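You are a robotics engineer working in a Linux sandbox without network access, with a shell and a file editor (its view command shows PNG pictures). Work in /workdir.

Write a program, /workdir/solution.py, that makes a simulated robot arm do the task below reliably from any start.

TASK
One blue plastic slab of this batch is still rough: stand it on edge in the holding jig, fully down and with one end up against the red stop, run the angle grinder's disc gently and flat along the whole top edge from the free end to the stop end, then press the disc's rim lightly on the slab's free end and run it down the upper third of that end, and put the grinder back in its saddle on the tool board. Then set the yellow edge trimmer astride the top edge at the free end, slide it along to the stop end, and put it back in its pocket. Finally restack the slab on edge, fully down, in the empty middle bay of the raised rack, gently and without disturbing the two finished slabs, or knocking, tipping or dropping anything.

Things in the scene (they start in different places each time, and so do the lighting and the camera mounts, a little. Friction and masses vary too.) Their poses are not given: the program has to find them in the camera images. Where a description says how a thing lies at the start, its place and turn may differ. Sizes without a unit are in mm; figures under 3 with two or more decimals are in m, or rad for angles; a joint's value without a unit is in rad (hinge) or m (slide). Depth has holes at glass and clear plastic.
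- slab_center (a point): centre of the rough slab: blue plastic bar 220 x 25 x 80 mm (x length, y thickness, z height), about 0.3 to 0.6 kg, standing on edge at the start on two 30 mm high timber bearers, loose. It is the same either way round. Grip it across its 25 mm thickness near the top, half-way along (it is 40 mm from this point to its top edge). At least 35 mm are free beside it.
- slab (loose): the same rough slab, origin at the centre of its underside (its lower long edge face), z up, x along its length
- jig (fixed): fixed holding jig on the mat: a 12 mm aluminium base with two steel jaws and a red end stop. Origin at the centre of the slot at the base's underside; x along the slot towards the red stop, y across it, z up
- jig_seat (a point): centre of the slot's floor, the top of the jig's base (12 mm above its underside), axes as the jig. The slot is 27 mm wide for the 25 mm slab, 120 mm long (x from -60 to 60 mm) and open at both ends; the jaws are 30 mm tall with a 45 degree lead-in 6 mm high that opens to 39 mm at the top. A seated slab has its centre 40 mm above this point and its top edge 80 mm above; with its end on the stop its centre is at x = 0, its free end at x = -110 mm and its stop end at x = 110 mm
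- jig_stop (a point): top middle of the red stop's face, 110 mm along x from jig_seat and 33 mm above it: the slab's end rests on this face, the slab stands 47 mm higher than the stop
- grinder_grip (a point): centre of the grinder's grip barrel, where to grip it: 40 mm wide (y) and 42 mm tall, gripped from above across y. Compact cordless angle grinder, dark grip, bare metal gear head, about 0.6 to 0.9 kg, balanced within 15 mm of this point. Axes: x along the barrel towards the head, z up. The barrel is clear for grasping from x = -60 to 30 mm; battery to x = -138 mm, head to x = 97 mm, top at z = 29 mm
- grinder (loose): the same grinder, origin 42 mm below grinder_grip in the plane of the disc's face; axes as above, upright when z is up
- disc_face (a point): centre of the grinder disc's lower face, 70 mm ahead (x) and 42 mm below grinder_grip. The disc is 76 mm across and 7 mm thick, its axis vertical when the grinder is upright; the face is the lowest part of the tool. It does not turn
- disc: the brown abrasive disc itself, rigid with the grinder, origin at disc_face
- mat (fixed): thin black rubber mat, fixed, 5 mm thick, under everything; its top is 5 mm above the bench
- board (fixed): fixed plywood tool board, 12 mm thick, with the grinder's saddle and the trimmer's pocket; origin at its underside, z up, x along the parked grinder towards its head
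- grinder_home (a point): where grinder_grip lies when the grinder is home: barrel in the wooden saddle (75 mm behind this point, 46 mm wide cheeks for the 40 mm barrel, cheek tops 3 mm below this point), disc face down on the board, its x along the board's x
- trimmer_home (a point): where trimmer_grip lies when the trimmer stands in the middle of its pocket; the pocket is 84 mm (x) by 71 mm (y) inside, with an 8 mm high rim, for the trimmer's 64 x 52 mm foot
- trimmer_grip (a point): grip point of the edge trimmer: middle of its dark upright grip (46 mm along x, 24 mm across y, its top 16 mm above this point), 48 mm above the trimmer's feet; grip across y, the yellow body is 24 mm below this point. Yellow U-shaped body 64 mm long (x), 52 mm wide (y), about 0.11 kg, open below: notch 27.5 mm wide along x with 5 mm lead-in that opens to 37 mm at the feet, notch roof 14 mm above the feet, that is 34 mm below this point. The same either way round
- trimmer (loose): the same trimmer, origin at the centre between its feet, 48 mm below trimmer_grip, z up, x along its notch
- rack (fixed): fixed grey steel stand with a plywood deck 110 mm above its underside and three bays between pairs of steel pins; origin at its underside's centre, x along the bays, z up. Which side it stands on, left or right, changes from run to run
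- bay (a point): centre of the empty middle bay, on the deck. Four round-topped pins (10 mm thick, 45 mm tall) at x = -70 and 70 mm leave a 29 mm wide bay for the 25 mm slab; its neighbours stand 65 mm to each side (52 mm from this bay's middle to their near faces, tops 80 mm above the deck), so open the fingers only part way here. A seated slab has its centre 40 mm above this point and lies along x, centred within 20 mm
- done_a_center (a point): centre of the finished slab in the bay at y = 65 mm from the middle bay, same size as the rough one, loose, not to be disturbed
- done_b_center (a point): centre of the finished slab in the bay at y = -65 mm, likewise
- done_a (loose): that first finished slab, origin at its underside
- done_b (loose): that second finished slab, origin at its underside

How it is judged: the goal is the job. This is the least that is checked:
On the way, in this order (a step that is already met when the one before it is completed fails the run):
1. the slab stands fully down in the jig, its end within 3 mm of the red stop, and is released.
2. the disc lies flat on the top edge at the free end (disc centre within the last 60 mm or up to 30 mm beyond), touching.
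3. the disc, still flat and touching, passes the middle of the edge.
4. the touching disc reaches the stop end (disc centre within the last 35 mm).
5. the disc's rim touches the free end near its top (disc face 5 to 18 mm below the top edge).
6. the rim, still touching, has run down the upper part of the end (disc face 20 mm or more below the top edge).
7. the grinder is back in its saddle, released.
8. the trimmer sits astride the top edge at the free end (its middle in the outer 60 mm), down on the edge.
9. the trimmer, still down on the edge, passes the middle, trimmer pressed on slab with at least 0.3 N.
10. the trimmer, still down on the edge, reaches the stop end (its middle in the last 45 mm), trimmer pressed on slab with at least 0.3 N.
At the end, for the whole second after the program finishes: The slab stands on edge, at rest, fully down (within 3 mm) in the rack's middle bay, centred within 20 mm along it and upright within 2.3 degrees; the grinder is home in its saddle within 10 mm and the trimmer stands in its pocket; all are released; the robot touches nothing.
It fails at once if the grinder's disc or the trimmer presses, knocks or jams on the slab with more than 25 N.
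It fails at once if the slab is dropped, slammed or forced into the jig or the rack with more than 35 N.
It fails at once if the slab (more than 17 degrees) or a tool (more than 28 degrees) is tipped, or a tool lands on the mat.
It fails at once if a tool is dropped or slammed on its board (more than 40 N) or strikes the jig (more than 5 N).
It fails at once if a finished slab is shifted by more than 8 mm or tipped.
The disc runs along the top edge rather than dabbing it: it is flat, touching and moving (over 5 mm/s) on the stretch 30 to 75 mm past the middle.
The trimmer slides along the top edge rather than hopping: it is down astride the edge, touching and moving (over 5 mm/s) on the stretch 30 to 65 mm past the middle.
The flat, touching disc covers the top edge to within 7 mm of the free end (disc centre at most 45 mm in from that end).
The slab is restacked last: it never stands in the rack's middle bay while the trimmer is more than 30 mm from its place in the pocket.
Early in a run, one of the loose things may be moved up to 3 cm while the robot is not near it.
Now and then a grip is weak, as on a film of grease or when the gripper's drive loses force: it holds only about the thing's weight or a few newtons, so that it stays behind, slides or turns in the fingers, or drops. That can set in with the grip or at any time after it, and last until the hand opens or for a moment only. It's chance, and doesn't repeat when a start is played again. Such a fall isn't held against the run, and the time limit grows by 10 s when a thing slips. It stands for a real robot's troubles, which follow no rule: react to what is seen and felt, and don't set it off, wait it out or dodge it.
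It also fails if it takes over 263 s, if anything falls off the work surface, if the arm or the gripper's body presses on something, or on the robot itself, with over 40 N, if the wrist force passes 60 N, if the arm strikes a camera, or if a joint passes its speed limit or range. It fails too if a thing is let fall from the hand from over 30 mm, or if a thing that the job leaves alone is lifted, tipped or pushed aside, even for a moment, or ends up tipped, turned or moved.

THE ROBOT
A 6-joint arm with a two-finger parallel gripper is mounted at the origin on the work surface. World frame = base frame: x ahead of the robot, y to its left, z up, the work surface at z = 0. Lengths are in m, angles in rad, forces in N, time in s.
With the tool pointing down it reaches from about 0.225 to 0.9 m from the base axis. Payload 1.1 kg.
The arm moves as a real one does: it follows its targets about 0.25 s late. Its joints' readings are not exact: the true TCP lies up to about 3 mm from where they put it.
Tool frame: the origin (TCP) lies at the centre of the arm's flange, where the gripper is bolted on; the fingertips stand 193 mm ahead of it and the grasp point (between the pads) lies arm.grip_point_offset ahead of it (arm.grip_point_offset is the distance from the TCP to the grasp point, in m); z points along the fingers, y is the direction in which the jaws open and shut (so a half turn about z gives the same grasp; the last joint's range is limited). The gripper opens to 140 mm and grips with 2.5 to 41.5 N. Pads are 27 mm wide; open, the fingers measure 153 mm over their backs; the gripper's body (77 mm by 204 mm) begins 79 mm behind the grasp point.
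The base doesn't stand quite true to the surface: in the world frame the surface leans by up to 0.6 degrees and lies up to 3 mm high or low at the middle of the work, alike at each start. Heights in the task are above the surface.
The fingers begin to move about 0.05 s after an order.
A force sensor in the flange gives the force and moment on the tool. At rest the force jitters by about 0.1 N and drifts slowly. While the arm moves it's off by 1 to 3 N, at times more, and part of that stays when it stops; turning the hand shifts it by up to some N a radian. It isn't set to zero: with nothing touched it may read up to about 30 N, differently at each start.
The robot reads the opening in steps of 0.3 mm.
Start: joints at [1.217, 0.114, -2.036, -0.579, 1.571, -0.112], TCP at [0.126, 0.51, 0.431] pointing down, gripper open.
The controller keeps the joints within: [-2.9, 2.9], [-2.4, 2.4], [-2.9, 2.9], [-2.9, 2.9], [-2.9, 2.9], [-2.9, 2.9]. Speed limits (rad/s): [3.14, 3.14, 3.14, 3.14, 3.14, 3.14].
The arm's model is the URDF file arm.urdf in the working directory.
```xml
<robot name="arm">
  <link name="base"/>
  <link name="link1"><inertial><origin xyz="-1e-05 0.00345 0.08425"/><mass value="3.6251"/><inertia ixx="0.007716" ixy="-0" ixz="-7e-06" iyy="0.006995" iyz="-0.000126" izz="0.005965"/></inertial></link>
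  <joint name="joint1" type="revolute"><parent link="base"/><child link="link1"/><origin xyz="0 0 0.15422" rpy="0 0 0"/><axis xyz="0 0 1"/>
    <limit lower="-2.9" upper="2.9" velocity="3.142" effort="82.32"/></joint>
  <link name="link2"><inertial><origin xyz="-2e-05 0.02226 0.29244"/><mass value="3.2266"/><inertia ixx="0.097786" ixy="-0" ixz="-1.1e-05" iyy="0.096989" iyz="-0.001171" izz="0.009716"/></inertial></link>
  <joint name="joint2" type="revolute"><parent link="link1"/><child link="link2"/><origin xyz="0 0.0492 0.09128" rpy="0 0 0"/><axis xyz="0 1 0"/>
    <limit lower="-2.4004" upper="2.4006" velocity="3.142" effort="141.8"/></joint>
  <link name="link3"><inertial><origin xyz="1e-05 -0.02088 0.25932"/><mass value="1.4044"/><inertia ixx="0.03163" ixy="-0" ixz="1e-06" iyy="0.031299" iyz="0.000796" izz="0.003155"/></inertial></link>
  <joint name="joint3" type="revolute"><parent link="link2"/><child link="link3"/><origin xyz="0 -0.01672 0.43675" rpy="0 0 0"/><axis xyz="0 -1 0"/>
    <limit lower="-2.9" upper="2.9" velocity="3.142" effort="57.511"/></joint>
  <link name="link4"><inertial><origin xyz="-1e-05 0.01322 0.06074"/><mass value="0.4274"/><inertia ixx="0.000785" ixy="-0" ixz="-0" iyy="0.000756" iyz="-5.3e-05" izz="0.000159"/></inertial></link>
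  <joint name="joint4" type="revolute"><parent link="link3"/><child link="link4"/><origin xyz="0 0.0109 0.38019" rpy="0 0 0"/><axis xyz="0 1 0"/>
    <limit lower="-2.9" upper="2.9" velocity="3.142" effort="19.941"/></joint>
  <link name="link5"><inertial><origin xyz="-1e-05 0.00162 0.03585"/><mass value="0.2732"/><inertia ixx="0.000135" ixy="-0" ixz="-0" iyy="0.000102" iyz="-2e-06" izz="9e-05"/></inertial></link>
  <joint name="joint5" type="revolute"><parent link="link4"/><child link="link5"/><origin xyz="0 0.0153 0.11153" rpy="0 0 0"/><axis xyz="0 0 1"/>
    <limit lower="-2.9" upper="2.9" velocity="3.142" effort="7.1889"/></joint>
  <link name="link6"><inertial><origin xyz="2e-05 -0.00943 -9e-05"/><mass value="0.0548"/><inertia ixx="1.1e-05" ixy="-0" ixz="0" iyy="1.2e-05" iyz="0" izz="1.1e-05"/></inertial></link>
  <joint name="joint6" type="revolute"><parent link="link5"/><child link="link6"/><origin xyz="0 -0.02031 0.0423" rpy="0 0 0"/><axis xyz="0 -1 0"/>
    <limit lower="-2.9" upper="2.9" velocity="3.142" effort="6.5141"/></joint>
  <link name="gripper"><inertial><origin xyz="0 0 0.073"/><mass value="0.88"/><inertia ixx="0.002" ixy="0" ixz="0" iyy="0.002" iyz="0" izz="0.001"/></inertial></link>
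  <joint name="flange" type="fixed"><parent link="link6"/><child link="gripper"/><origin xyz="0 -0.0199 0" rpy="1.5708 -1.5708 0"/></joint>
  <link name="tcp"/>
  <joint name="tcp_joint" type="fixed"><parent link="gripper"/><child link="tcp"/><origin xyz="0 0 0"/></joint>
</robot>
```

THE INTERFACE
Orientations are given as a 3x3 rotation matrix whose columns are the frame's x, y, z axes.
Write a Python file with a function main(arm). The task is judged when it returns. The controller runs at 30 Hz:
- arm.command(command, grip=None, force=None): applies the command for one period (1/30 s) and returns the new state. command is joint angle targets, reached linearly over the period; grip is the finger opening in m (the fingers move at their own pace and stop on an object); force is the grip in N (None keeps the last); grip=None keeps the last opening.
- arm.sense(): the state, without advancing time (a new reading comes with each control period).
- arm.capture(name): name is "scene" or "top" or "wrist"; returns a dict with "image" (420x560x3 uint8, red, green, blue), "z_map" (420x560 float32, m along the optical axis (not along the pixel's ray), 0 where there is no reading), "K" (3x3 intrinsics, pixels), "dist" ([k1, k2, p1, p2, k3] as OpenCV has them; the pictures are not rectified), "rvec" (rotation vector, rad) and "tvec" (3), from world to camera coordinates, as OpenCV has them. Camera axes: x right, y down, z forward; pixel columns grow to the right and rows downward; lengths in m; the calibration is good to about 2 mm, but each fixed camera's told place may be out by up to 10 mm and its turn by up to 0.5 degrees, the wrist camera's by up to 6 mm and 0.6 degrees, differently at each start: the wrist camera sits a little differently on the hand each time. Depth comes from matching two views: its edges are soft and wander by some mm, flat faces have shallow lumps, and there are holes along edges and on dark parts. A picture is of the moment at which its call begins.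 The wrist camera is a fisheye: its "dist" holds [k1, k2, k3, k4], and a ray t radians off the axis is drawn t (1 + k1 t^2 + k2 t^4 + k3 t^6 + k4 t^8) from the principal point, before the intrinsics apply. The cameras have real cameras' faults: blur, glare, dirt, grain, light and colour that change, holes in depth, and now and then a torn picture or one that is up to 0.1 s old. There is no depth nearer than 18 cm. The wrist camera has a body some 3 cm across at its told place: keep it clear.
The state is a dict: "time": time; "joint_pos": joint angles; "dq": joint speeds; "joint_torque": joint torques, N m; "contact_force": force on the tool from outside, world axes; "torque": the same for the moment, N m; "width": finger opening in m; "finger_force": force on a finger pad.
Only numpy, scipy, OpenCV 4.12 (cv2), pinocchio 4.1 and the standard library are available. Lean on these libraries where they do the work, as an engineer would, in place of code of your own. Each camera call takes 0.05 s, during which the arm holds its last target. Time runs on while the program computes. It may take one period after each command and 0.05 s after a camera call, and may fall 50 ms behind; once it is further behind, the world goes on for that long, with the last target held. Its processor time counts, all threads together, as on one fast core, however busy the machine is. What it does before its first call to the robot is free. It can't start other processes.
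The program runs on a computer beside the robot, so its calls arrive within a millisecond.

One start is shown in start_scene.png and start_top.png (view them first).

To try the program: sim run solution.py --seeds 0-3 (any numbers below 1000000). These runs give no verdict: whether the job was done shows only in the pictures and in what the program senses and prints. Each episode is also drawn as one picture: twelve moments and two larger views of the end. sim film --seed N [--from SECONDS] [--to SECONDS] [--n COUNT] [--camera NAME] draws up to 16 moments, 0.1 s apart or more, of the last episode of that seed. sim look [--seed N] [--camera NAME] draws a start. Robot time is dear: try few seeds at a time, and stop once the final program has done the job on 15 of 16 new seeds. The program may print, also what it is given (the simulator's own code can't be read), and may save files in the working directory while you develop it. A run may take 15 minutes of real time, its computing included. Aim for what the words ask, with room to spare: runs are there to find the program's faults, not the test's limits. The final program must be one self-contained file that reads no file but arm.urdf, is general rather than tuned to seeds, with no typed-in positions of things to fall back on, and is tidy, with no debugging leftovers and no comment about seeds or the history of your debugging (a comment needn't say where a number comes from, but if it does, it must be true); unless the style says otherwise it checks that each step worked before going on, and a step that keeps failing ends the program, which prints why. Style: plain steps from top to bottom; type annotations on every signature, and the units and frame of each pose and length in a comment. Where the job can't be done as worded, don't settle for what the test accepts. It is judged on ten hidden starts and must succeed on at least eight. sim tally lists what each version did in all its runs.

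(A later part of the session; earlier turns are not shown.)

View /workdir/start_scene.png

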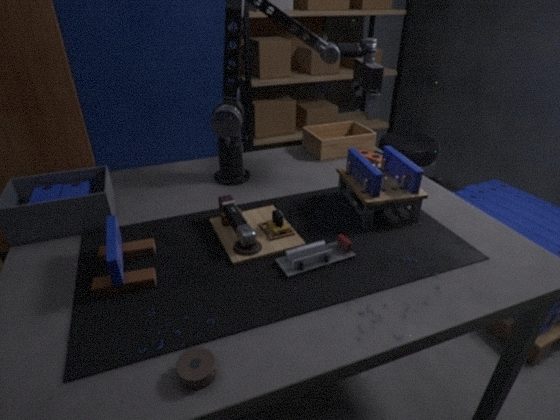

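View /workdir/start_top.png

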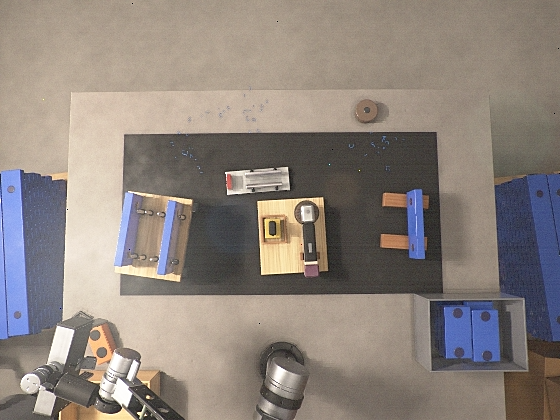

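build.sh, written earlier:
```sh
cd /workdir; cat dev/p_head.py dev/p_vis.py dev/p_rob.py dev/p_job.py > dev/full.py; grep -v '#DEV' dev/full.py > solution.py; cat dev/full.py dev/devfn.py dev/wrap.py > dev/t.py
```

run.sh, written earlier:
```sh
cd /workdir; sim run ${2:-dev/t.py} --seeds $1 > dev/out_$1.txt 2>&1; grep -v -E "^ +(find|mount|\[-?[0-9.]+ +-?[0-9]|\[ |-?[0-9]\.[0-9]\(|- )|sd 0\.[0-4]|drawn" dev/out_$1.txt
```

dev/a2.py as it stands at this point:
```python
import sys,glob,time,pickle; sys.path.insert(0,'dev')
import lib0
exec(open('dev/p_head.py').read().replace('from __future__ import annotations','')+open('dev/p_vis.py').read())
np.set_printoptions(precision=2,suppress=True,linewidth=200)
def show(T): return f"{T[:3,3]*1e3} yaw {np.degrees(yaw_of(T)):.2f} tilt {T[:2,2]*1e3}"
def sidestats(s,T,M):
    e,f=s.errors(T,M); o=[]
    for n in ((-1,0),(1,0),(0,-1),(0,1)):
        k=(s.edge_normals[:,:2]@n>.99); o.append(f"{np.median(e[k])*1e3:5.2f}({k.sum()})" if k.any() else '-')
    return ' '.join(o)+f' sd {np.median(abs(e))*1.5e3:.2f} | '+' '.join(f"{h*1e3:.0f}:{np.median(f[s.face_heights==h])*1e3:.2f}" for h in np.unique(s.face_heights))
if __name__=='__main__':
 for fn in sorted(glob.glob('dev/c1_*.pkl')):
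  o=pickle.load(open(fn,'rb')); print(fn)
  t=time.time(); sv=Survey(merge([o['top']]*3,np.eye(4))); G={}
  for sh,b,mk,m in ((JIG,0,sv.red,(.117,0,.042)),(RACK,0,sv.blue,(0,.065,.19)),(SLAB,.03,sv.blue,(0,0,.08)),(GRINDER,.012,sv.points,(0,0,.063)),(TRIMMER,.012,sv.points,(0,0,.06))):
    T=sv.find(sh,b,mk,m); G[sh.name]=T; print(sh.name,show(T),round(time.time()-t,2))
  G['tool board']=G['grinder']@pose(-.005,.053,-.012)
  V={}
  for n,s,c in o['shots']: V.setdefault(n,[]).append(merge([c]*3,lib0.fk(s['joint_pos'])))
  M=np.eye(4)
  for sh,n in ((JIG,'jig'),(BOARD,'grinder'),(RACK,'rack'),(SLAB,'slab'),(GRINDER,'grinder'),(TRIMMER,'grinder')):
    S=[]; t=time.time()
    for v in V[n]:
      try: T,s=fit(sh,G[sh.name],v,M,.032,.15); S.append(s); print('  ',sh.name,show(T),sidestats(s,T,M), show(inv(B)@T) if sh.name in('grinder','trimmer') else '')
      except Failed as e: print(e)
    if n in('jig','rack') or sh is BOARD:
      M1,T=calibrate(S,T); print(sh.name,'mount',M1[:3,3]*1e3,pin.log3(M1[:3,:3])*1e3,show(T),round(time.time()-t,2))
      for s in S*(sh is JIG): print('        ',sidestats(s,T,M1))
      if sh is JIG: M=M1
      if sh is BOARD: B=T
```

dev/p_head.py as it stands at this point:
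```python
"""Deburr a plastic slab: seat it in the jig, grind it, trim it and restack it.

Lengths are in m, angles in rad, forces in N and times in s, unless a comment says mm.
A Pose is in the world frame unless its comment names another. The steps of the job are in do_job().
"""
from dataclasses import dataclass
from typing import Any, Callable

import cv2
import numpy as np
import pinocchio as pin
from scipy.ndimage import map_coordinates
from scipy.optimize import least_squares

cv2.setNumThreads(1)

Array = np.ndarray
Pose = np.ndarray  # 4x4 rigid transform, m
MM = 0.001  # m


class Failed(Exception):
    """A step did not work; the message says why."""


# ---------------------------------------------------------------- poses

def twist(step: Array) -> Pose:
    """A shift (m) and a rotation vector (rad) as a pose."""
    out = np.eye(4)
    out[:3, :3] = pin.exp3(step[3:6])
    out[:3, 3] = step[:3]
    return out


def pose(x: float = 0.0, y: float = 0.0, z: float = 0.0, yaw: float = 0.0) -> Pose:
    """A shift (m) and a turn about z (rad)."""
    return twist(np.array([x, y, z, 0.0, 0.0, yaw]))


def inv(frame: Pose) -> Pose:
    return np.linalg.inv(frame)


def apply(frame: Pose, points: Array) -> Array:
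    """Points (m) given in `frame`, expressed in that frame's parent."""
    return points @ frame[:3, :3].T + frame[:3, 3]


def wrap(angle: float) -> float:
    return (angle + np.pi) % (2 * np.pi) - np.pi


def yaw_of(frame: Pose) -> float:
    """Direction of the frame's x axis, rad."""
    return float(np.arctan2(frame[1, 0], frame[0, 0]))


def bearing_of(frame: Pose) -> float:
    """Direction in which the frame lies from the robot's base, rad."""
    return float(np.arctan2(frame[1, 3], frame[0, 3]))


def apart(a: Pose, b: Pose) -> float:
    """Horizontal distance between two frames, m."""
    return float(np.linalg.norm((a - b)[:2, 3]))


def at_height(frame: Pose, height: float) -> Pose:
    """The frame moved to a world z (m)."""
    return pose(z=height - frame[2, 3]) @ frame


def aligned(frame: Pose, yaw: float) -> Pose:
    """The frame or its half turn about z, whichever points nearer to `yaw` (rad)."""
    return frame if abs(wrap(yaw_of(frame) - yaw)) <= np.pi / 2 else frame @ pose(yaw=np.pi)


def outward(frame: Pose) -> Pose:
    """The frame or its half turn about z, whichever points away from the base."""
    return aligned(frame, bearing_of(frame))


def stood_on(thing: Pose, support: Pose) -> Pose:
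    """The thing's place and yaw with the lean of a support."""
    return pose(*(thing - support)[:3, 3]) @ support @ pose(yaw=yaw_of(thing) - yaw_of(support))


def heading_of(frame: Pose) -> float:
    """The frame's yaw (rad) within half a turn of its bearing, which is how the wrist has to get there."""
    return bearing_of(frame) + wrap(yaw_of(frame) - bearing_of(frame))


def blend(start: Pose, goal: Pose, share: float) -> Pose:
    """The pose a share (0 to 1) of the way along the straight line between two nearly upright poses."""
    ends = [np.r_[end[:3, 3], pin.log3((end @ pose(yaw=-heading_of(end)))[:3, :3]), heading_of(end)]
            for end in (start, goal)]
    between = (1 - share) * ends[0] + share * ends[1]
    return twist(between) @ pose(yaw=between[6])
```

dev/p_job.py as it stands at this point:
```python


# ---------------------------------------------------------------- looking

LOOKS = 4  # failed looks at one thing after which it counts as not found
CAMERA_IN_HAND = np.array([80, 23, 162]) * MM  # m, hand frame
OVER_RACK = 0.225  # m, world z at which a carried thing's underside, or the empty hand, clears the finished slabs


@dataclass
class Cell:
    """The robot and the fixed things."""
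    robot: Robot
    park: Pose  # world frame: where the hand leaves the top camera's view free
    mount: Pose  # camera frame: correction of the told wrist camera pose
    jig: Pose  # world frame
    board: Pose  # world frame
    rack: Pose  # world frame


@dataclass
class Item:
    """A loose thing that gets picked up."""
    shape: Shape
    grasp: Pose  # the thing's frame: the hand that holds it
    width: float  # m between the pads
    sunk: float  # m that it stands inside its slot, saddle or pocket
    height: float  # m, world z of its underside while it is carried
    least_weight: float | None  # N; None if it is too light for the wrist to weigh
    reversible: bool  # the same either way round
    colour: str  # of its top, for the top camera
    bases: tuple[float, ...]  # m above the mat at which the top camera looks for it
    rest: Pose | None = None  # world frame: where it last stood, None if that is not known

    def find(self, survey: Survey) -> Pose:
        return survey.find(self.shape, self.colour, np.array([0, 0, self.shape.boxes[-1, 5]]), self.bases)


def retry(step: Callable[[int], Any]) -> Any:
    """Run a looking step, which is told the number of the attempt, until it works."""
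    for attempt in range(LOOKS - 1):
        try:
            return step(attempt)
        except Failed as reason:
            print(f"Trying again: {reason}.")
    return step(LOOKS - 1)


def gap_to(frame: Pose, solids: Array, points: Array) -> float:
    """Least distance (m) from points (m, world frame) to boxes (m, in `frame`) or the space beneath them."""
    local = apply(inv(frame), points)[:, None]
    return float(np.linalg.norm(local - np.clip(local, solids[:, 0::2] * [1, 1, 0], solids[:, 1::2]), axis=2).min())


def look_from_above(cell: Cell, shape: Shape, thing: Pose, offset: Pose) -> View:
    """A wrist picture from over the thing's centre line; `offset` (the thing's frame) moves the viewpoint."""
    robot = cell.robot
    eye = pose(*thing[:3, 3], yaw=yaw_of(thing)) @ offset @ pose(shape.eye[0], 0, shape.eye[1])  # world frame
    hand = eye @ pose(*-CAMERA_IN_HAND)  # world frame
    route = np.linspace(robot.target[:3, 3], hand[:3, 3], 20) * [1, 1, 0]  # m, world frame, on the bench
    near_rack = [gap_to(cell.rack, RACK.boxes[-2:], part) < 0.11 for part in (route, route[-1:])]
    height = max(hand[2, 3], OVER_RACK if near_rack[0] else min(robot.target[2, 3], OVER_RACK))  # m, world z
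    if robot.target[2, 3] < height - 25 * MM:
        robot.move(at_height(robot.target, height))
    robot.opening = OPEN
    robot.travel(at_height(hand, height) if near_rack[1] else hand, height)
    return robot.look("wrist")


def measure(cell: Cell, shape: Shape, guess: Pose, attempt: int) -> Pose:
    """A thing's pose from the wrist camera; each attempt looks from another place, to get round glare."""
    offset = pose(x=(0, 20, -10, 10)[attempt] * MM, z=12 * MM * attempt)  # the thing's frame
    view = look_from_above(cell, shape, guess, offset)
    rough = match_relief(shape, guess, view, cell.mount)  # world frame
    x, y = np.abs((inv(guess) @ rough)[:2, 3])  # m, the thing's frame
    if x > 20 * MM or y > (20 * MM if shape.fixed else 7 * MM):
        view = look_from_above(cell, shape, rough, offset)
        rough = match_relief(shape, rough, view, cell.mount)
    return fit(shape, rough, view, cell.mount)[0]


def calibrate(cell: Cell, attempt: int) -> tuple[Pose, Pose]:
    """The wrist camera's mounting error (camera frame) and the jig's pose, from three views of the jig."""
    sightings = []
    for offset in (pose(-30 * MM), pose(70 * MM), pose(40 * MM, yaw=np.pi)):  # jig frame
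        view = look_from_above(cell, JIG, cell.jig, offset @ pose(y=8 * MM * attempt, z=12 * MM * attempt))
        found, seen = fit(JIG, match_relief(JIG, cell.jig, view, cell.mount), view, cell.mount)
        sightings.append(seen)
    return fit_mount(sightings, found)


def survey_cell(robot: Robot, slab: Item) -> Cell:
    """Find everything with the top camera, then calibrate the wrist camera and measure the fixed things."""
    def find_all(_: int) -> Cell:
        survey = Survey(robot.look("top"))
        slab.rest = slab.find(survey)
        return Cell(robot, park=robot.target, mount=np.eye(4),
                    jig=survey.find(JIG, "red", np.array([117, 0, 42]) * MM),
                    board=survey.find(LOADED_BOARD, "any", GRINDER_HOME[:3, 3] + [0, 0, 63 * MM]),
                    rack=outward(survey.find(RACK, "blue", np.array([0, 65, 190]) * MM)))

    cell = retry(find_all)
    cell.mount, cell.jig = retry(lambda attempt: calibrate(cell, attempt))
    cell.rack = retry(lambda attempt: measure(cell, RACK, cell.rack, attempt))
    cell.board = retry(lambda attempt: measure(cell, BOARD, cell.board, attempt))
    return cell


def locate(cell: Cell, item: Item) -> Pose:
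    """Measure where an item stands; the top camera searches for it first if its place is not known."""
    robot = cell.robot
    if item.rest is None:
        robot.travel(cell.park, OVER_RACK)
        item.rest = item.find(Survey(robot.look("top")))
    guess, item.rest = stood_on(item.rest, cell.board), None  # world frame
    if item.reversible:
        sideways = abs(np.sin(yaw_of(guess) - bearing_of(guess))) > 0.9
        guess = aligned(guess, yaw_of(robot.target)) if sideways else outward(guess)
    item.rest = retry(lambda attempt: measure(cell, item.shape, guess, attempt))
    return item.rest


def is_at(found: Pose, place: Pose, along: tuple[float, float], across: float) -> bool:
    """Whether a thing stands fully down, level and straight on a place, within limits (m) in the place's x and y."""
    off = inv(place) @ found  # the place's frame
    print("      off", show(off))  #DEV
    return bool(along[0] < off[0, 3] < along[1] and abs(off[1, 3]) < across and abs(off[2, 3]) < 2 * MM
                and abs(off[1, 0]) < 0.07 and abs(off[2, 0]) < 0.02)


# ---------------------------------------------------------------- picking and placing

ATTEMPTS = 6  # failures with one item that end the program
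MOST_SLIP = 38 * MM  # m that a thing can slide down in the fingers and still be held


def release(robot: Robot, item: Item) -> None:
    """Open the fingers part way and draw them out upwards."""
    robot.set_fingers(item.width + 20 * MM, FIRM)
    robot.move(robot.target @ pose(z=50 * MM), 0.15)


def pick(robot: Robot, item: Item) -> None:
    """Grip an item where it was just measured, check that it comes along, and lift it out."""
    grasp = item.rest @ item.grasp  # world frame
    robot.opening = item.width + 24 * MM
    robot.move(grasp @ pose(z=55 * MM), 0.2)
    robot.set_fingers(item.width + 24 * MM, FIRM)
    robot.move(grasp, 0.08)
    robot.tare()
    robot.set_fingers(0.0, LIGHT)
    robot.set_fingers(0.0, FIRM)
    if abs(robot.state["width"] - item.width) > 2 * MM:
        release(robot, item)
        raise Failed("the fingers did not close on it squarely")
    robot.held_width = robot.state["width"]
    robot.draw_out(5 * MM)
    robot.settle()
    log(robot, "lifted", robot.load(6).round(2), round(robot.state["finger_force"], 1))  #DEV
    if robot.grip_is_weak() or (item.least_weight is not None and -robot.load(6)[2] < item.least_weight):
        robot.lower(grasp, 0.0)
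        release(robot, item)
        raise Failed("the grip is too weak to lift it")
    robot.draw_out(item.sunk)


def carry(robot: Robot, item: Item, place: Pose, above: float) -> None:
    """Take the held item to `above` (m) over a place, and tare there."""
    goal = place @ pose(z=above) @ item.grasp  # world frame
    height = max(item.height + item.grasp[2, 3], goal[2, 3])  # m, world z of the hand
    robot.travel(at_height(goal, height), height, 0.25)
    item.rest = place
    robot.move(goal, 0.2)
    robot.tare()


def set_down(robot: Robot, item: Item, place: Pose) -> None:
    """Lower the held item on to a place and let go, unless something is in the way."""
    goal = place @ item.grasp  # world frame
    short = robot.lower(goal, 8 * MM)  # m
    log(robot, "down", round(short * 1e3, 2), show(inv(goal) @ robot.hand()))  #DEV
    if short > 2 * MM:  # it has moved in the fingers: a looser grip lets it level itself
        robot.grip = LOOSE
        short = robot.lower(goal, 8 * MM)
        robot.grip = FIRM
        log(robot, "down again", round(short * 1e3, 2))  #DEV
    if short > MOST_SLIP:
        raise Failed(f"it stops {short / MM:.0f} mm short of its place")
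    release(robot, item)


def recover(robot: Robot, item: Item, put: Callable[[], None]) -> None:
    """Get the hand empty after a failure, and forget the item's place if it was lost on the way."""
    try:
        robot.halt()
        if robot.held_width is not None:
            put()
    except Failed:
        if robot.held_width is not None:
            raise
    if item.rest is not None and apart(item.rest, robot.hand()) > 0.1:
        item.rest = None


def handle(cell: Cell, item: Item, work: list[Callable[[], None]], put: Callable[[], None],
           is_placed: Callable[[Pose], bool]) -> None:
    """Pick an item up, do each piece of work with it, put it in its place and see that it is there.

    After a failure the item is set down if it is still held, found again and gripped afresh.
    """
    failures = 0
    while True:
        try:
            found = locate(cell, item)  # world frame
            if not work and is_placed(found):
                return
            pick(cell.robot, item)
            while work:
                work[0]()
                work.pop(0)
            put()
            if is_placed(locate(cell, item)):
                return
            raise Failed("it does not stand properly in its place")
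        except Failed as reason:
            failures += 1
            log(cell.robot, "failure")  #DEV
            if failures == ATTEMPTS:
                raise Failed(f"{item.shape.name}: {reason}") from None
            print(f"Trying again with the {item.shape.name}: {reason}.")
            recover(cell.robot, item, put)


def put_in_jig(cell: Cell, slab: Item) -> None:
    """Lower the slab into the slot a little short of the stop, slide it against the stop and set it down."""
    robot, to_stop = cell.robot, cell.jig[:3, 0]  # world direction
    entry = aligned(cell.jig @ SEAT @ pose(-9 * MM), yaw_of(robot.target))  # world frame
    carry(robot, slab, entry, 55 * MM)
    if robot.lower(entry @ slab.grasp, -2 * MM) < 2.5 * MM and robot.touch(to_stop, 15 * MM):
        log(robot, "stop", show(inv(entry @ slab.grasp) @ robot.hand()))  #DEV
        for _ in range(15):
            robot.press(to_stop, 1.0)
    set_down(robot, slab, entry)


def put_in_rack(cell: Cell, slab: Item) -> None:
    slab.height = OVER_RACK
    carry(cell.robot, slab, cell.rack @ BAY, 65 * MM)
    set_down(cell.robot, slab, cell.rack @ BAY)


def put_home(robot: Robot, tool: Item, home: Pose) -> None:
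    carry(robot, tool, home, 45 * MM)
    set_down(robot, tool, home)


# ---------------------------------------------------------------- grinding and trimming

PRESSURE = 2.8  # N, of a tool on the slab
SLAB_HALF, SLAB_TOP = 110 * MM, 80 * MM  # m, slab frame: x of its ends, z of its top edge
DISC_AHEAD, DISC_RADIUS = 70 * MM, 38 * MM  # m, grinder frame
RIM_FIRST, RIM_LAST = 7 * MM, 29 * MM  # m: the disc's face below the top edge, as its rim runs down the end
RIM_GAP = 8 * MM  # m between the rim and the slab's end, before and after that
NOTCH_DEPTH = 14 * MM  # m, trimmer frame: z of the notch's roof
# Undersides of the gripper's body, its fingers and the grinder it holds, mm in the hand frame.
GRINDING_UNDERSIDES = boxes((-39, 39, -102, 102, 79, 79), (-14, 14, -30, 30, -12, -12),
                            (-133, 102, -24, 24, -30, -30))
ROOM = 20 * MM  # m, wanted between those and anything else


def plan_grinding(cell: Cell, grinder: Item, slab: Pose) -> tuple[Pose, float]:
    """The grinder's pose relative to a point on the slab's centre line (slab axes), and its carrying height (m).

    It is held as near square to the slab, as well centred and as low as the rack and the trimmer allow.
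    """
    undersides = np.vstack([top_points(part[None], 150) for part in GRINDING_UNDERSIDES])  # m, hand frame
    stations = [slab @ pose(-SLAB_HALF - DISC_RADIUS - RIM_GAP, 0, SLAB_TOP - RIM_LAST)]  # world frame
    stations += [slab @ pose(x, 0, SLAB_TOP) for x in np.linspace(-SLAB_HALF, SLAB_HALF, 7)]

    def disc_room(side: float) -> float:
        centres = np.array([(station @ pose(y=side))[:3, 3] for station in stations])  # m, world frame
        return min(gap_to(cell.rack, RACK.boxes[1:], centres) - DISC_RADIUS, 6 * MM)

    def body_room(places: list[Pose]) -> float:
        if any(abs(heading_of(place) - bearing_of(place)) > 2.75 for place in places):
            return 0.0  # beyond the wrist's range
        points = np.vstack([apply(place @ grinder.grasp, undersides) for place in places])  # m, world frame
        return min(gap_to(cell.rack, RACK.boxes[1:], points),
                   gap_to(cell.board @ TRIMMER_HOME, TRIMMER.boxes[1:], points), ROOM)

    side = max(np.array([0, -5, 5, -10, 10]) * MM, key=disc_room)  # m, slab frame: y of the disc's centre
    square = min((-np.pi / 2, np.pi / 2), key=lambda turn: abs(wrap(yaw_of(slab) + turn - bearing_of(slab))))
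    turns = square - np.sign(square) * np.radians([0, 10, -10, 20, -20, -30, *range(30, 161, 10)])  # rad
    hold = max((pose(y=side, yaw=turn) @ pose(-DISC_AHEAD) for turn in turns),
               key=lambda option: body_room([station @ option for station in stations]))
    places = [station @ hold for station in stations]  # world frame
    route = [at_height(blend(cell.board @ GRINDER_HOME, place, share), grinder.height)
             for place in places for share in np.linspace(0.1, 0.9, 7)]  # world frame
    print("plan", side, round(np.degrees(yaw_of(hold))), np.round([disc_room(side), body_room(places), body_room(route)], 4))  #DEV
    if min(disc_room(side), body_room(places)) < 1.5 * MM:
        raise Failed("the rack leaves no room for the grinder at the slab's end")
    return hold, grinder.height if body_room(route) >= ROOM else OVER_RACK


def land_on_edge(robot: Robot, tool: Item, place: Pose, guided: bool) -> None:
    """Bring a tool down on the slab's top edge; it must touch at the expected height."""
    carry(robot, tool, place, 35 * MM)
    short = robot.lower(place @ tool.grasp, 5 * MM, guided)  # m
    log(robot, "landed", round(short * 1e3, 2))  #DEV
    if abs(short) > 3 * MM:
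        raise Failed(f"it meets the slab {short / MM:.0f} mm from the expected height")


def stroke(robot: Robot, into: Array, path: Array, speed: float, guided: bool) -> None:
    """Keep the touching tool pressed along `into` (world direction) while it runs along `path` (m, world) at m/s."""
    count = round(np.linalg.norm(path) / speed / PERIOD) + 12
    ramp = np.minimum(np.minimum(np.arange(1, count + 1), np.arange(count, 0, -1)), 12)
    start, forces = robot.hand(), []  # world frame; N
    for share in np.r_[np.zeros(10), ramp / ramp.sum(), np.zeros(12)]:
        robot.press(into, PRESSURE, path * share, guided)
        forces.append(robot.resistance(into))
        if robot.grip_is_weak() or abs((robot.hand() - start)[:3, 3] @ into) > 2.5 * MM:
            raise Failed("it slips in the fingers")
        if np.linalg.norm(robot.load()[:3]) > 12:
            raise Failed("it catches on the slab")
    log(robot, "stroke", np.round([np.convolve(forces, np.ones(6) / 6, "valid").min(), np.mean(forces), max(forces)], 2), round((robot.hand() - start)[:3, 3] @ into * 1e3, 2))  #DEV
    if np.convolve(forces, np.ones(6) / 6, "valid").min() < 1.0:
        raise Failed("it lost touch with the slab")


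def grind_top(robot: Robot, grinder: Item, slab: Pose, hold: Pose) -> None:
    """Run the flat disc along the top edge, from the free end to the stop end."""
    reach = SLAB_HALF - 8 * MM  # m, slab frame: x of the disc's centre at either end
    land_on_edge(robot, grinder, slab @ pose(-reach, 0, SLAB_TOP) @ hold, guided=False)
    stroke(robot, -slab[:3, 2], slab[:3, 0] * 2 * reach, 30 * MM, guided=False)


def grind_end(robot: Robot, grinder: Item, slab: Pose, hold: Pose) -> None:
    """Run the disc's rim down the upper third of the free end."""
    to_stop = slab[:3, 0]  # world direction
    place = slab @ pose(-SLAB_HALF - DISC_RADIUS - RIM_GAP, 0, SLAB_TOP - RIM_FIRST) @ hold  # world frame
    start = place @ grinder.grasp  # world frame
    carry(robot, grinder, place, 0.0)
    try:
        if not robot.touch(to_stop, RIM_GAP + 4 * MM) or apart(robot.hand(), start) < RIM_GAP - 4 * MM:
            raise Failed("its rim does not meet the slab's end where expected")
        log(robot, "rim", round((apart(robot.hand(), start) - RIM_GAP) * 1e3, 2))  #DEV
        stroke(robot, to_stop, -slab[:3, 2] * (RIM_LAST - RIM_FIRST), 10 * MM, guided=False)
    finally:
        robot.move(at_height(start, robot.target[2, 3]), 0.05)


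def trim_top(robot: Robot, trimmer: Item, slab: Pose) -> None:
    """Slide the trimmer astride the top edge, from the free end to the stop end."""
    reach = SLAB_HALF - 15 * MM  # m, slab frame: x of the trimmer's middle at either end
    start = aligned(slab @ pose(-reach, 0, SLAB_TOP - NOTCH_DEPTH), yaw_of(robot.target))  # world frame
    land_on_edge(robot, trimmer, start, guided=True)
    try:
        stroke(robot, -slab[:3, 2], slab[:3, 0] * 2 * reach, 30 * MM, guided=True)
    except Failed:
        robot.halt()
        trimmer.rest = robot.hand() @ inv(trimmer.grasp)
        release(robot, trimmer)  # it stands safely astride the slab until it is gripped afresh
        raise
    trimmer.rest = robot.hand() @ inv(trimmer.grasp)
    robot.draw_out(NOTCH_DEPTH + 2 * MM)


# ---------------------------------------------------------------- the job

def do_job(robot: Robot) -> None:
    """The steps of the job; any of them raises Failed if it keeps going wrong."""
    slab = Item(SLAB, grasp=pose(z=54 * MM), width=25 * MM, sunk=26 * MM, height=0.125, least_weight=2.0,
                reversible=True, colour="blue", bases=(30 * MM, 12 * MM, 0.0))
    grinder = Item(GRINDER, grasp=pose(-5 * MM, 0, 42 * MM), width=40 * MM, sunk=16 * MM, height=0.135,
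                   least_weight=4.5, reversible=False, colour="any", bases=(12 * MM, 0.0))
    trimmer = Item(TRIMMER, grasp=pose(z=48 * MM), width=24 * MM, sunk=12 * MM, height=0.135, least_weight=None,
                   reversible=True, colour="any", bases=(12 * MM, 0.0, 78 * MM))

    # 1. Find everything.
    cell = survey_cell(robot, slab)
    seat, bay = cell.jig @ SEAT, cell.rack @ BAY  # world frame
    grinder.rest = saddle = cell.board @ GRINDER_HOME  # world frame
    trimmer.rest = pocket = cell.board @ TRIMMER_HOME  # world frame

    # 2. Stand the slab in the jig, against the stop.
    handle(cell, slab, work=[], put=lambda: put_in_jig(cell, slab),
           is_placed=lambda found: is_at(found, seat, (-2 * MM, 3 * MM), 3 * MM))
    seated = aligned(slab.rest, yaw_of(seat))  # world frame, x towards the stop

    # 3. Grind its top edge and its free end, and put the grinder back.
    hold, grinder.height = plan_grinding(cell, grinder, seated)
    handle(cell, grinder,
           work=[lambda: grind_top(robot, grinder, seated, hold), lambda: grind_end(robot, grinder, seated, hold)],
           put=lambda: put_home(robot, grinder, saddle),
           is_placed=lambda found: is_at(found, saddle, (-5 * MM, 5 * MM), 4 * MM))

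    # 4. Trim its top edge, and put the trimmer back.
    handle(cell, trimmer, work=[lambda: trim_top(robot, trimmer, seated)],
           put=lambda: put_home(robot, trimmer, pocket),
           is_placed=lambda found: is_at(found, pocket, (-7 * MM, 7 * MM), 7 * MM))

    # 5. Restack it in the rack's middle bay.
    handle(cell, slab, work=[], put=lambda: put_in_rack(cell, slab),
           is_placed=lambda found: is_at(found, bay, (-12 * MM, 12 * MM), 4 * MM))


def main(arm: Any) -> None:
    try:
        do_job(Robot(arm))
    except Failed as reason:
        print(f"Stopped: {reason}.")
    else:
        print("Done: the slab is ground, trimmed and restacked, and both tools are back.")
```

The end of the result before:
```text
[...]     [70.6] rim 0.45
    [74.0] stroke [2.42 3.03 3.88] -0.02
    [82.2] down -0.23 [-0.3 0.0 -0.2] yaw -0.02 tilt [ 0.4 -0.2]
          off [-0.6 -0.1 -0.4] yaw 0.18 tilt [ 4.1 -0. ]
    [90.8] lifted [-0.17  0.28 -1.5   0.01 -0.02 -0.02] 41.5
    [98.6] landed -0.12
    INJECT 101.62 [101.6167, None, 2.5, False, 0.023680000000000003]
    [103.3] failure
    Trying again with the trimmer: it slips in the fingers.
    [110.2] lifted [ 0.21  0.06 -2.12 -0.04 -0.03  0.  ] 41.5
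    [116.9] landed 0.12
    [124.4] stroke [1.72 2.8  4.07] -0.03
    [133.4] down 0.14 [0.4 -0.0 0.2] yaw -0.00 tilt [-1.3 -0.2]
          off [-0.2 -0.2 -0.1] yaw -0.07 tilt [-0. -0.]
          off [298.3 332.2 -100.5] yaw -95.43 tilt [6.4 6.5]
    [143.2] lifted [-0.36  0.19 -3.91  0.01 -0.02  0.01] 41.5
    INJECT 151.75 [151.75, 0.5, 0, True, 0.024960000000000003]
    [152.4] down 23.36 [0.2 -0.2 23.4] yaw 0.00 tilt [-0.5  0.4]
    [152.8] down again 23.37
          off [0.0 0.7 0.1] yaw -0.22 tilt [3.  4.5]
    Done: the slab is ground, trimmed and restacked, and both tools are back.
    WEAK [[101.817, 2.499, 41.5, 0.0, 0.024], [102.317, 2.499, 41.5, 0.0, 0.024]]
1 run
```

```bash
cd /workdir; grep find dev/out_11.txt | tail -8; sim film --seed 11 --from 53.8 --to 58 --n 6 --camera scene; sim film --seed 11 --from 58 --to 70 --n 2 --camera wrist
```

View /workdir/pics/part_6_11.png

View /workdir/pics/part_7_11.png

```text
    find grinder 0.012 0.662
    find grinder 0.0 0.638
    find grinder 0.012 0.69
    find grinder 0.0 0.654
    find grinder 0.012 0.671
    find grinder 0.0 0.657
    find grinder 0.012 0.686
    find grinder 0.0 0.666
picture: /workdir/pics/part_6_11.png
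picture: /workdir/pics/part_7_11.png
```

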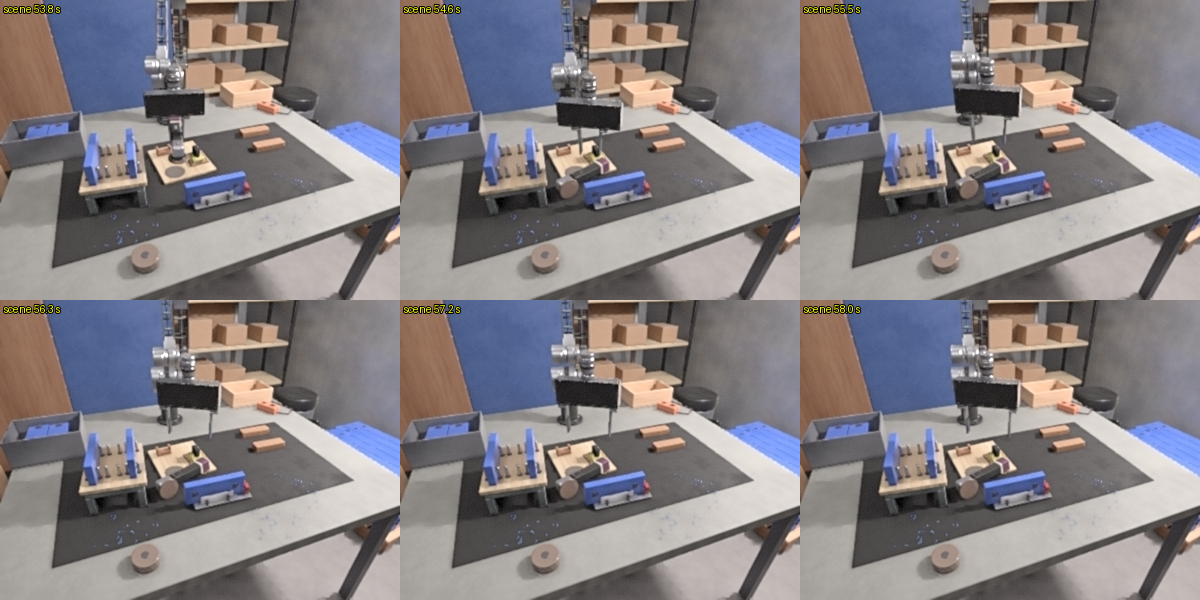

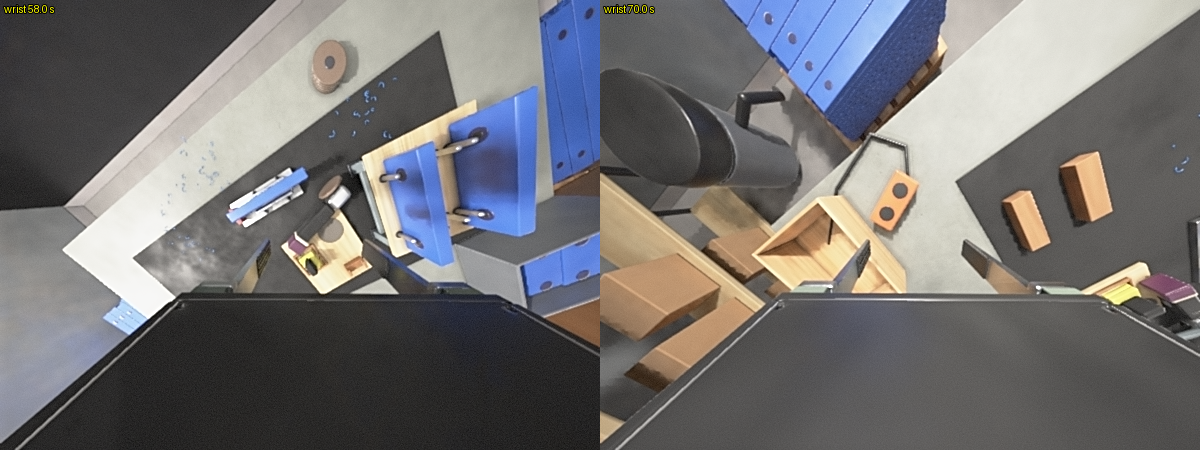

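```bash
cd /workdir; python - <<'E'
s=open('dev/p_head.py').read()
s=s.replace('''says why."""
''','''says why."""


class Lost(Exception):
    """A thing is nowhere to be found standing upright, so trying again is of no use."""
''')
open('dev/p_head.py','w').write(s)
s=open('dev/p_vis.py').read()
s=s.replace("None, 0.7","None, 0.62")
open('dev/p_vis.py','w').write(s)
s=open('dev/p_job.py').read()
a=s.index("def locate("); b=s.index("def is_at")
s=s[:a]+'''def locate(cell: Cell, item: Item) -> Pose:
    """Measure where an item stands; the top camera searches for it if it is not where it last stood."""
    def measure_near(guess: Pose) -> Pose:
        guess = stood_on(guess, cell.board)  # world frame
        if item.reversible:
            sideways = abs(np.sin(yaw_of(guess) - bearing_of(guess))) > 0.9
            guess = aligned(guess, yaw_of(cell.robot.target)) if sideways else outward(guess)
        item.rest = retry(lambda attempt: measure(cell, item.shape, guess, attempt))
        return item.rest

    if item.rest is not None:
        try:
            return measure_near(item.rest)
        except Failed as reason:
            print(f"Searching with the top camera: {reason}.")
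    try:
        cell.robot.travel(cell.park, OVER_RACK)
        return measure_near(retry(lambda _: item.find(Survey(cell.robot.look("top")))))
    except Failed as reason:
        raise Lost(f"the {item.shape.name} has fallen over or is out of sight ({reason})") from None


'''+s[b:]
s=s.replace('''    except Failed as reason:
        print(f"Stopped''','''    except (Failed, Lost) as reason:
        print(f"Stopped''').replace("any of them raises Failed if it keeps going wrong","one that keeps going wrong raises an error that says why")
open('dev/p_job.py','w').write(s)
E
sh dev/build.sh; rm -f dev/log_* dev/cap_*; sh dev/run.sh 11-18 | grep -v -E "lifted|^ +off|stop \["; grep find dev/out_11-18.txt | grep -v -E "slab 0.0(12)? " | awk '{print $2,$NF}' | sort | awk '{a[$1]=a[$1]" "$2} END{for(k in a)print k,a[k]}'
```

```text
seed 11: ran (145.0 s, 3.1 s of it while the program computed)
  peaks (forces smoothed over 0.04 s; joint_speed as a share of its limit): {'wrist_N': 9.67, 'joint_speed': 0.69}
  printed:
    log 1189_768
    Trying again: the top camera does not see the slab standing upright.
    [41.5] down -0.14 [8.3 -0.4 -0.1] yaw -0.07 tilt [-0.6  1.3]
    plan 0.0 -120 [0.006 0.02  0.02 ]
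    [59.8] landed -0.98
    [67.7] stroke [1.59 2.86 4.04] 0.03
    [74.1] rim 0.65
    [77.4] stroke [2.28 3.12 3.86] -0.05
    [85.6] down -0.03 [0.1 -0.1 0.0] yaw -0.03 tilt [-0.6  0.3]
    [103.1] landed -0.28
    [110.5] stroke [1.83 2.82 3.92] -0.03
    [119.6] down -0.27 [0.4 -0.2 -0.3] yaw -0.01 tilt [-1.6  0.3]
    [140.7] down 0.13 [0.3 -0.3 0.1] yaw -0.01 tilt [-1.2  0.8]
    Done: the slab is ground, trimmed and restacked, and both tools are back.
seed 12: ran (141.16 s, 2.81 s of it while the program computed)
  peaks (forces smoothed over 0.04 s; joint_speed as a share of its limit): {'wrist_N': 7.6, 'joint_speed': 0.77}
  printed:
    log 653_1971
    [39.9] down 0.28 [-8.9 0.2 0.3] yaw -0.06 tilt [ 0.8 -0.8]
    plan 0.0 -70 [0.006 0.02  0.02 ]
    [57.7] landed -1.24
    [65.7] stroke [2.23 2.87 4.03] -0.27
    [71.8] rim -0.03
    [75.1] stroke [2.33 3.2  4.89] -0.07
    [83.0] down 0.12 [0.0 -0.0 0.2] yaw -0.00 tilt [-0.5  0.2]
    [99.6] landed -0.13
    [107.1] stroke [1.84 2.84 4.67] -0.21
    [116.0] down 0.28 [0.4 -0.1 0.3] yaw 0.00 tilt [-1.5  0.2]
    [136.8] down 0.23 [0.3 0.3 0.2] yaw 0.01 tilt [-0.8 -1. ]
    Done: the slab is ground, trimmed and restacked, and both tools are back.
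seed 13: ran (141.92 s, 3.11 s of it while the program computed)
  peaks (forces smoothed over 0.04 s; joint_speed as a share of its limit): {'wrist_N': 7.32, 'joint_speed': 0.81}
  printed:
    log 407_3454
    [40.1] down -0.2 [-8.8 0.2 -0.2] yaw -0.10 tilt [ 0.6 -0.9]
    plan 0.0 -60 [0.006 0.02  0.02 ]
    [57.6] landed -0.97
    [65.5] stroke [1.6  2.83 3.64] -0.07
    [71.7] rim 0.33
    [75.0] stroke [2.4  3.17 3.94] -0.09
    [83.2] down -0.37 [0.1 -0.1 -0.3] yaw -0.05 tilt [-0.6  0.5]
    [99.6] landed 0.05
    [107.1] stroke [1.76 2.8  3.75] 0.06
    [116.2] down -0.39 [0.3 -0.1 -0.4] yaw -0.00 tilt [-1.2  0.4]
    [137.2] down 0.32 [0.3 0.2 0.3] yaw 0.01 tilt [-1.  -0.7]
    Done: the slab is ground, trimmed and restacked, and both tools are back.
seed 14: ran (142.96 s, 2.71 s of it while the program computed)
  peaks (forces smoothed over 0.04 s; joint_speed as a share of its limit): {'wrist_N': 9.47, 'joint_speed': 0.62}
  printed:
    log 984_739
    [40.5] down 0.04 [8.4 -0.4 0.0] yaw -0.01 tilt [-0.6  1.3]
    plan 0.0 -90 [0.006 0.02  0.02 ]
    [58.2] landed -1.2
    [66.2] stroke [1.65 2.81 4.36] 0.1
    [72.6] rim 0.41
    [75.9] stroke [2.08 2.93 4.09] -0.12
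    [84.1] down -0.4 [0.1 -0.1 -0.4] yaw -0.01 tilt [-0.7  0.1]
    [100.9] landed -0.27
    [108.3] stroke [1.01 2.84 3.8 ] 0.11
    [117.4] down -0.17 [0.3 -0.1 -0.2] yaw -0.01 tilt [-1.3  0.1]
    [138.7] down 0.08 [0.3 0.1 0.1] yaw 0.00 tilt [-1.  -0.5]
    Done: the slab is ground, trimmed and restacked, and both tools are back.
seed 15: ran (141.05 s, 3.15 s of it while the program computed)
  peaks (forces smoothed over 0.04 s; joint_speed as a share of its limit): {'wrist_N': 7.35, 'joint_speed': 0.77}
  printed:
    log 330_312
    [39.1] down -0.42 [-8.4 0.4 -0.4] yaw -0.05 tilt [ 0.8 -1.3]
    plan 0.0 -90 [0.006 0.02  0.02 ]
    [56.5] landed -1.04
    [64.4] stroke [2.17 2.84 3.86] 0.11
    [70.7] rim 0.96
    [74.1] stroke [2.5  3.09 4.09] -0.08
    [82.3] down -0.73 [-0.0 -0.0 -0.7] yaw -0.01 tilt [-0.4  0.1]
    [98.6] landed -0.01
    [106.0] stroke [1.3  2.76 3.82] 0.21
    [115.2] down -0.72 [0.4 -0.1 -0.7] yaw -0.01 tilt [-1.3 -0.1]
    [136.3] down 0.17 [0.2 -0.3 0.2] yaw -0.05 tilt [-0.8  1.1]
    Done: the slab is ground, trimmed and restacked, and both tools are back.
seed 16: ran (153.57 s, 3.13 s of it while the program computed)
  peaks (forces smoothed over 0.04 s; joint_speed as a share of its limit): {'wrist_N': 9.81, 'joint_speed': 0.69}
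  printed:
    log 883_215
    [41.2] down -0.08 [8.4 -0.4 -0.1] yaw -0.02 tilt [-0.4  1.3]
    plan 0.0 -90 [0.006 0.02  0.02 ]
    [59.0] landed -1.35
    [66.9] stroke [1.79 2.77 3.88] 0.04
    [73.1] rim 0.29
    [76.5] stroke [2.22 3.04 3.94] -0.08
    [84.8] down -0.37 [0.1 -0.0 -0.4] yaw 0.00 tilt [-0.7  0.1]
    [96.4] failure
    Trying again with the trimmer: the grip is too weak to lift it.
    [111.1] landed -0.25
    [118.6] stroke [1.67 2.79 4.01] 0.01
    [127.5] down 0.05 [0.4 -0.0 0.0] yaw -0.00 tilt [-1.5 -0.1]
    [149.2] down 0.36 [0.3 0.2 0.4] yaw 0.00 tilt [-1.1 -0.8]
    Done: the slab is ground, trimmed and restacked, and both tools are back.
    WEAK [[92.808, 2.487, 41.5, 0.0, 0.024], [95.408, 2.482, 41.5, 0.0, 0.024]]
seed 17: ran (142.62 s, 2.87 s of it while the program computed)
  peaks (forces smoothed over 0.04 s; joint_speed as a share of its limit): {'wrist_N': 8.9, 'joint_speed': 0.67}
  printed:
    log 1978_266
    [40.7] down -0.14 [-9.0 0.4 -0.1] yaw -0.10 tilt [ 0.5 -1.3]
    plan 0.0 -90 [0.006 0.02  0.02 ]
    [58.3] landed -1.04
    [66.2] stroke [1.66 2.83 4.04] 0.04
    [72.3] rim 0.2
    [75.6] stroke [2.06 2.95 3.97] -0.05
    [84.0] down -0.3 [0.0 -0.0 -0.3] yaw 0.00 tilt [-0.5  0.1]
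    [100.4] landed 0.03
    [107.8] stroke [1.53 2.77 4.32] 0.1
    [116.8] down 0.09 [0.3 0.1 0.1] yaw 0.00 tilt [-1.3 -0.1]
    [138.3] down 0.15 [0.3 -0.4 0.1] yaw -0.00 tilt [-1.   1.3]
    Done: the slab is ground, trimmed and restacked, and both tools are back.
seed 18: ran (141.67 s, 2.94 s of it while the program computed)
  peaks (forces smoothed over 0.04 s; joint_speed as a share of its limit): {'wrist_N': 7.64, 'joint_speed': 0.65}
  printed:
    log 847_1405
    [38.8] down 0.09 [-8.7 0.4 0.1] yaw 0.00 tilt [ 0.1 -1.1]
    plan 0.0 -90 [0.006 0.02  0.02 ]
    [56.2] landed -0.86
    [64.2] stroke [2.24 2.83 4.31] 0.25
    [70.2] rim -0.09
    [73.5] stroke [2.06 3.   3.73] -0.07
    [81.8] down -0.21 [0.1 -0.0 -0.2] yaw -0.00 tilt [-0.6  0.1]
    [98.5] landed -0.11
    [106.0] stroke [2.28 2.88 3.81] 0.19
    [115.0] down -0.08 [0.4 0.1 -0.1] yaw 0.01 tilt [-1.4 -0.1]
    [137.3] down 0.08 [0.3 0.2 0.1] yaw 0.00 tilt [-1.  -0.6]
    Done: the slab is ground, trimmed and restacked, and both tools are back.
8 run
slab  0.377 0.388 0.398 0.4 0.418 0.428 0.431 0.554 0.7
jig  0.369 0.39 0.392 0.396 0.402 0.413 0.413 0.418
tool  0.283 0.301 0.301 0.309 0.309 0.312 0.318 0.327
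rack  0.372 0.387 0.392 0.399 0.401 0.402 0.405 0.416
```

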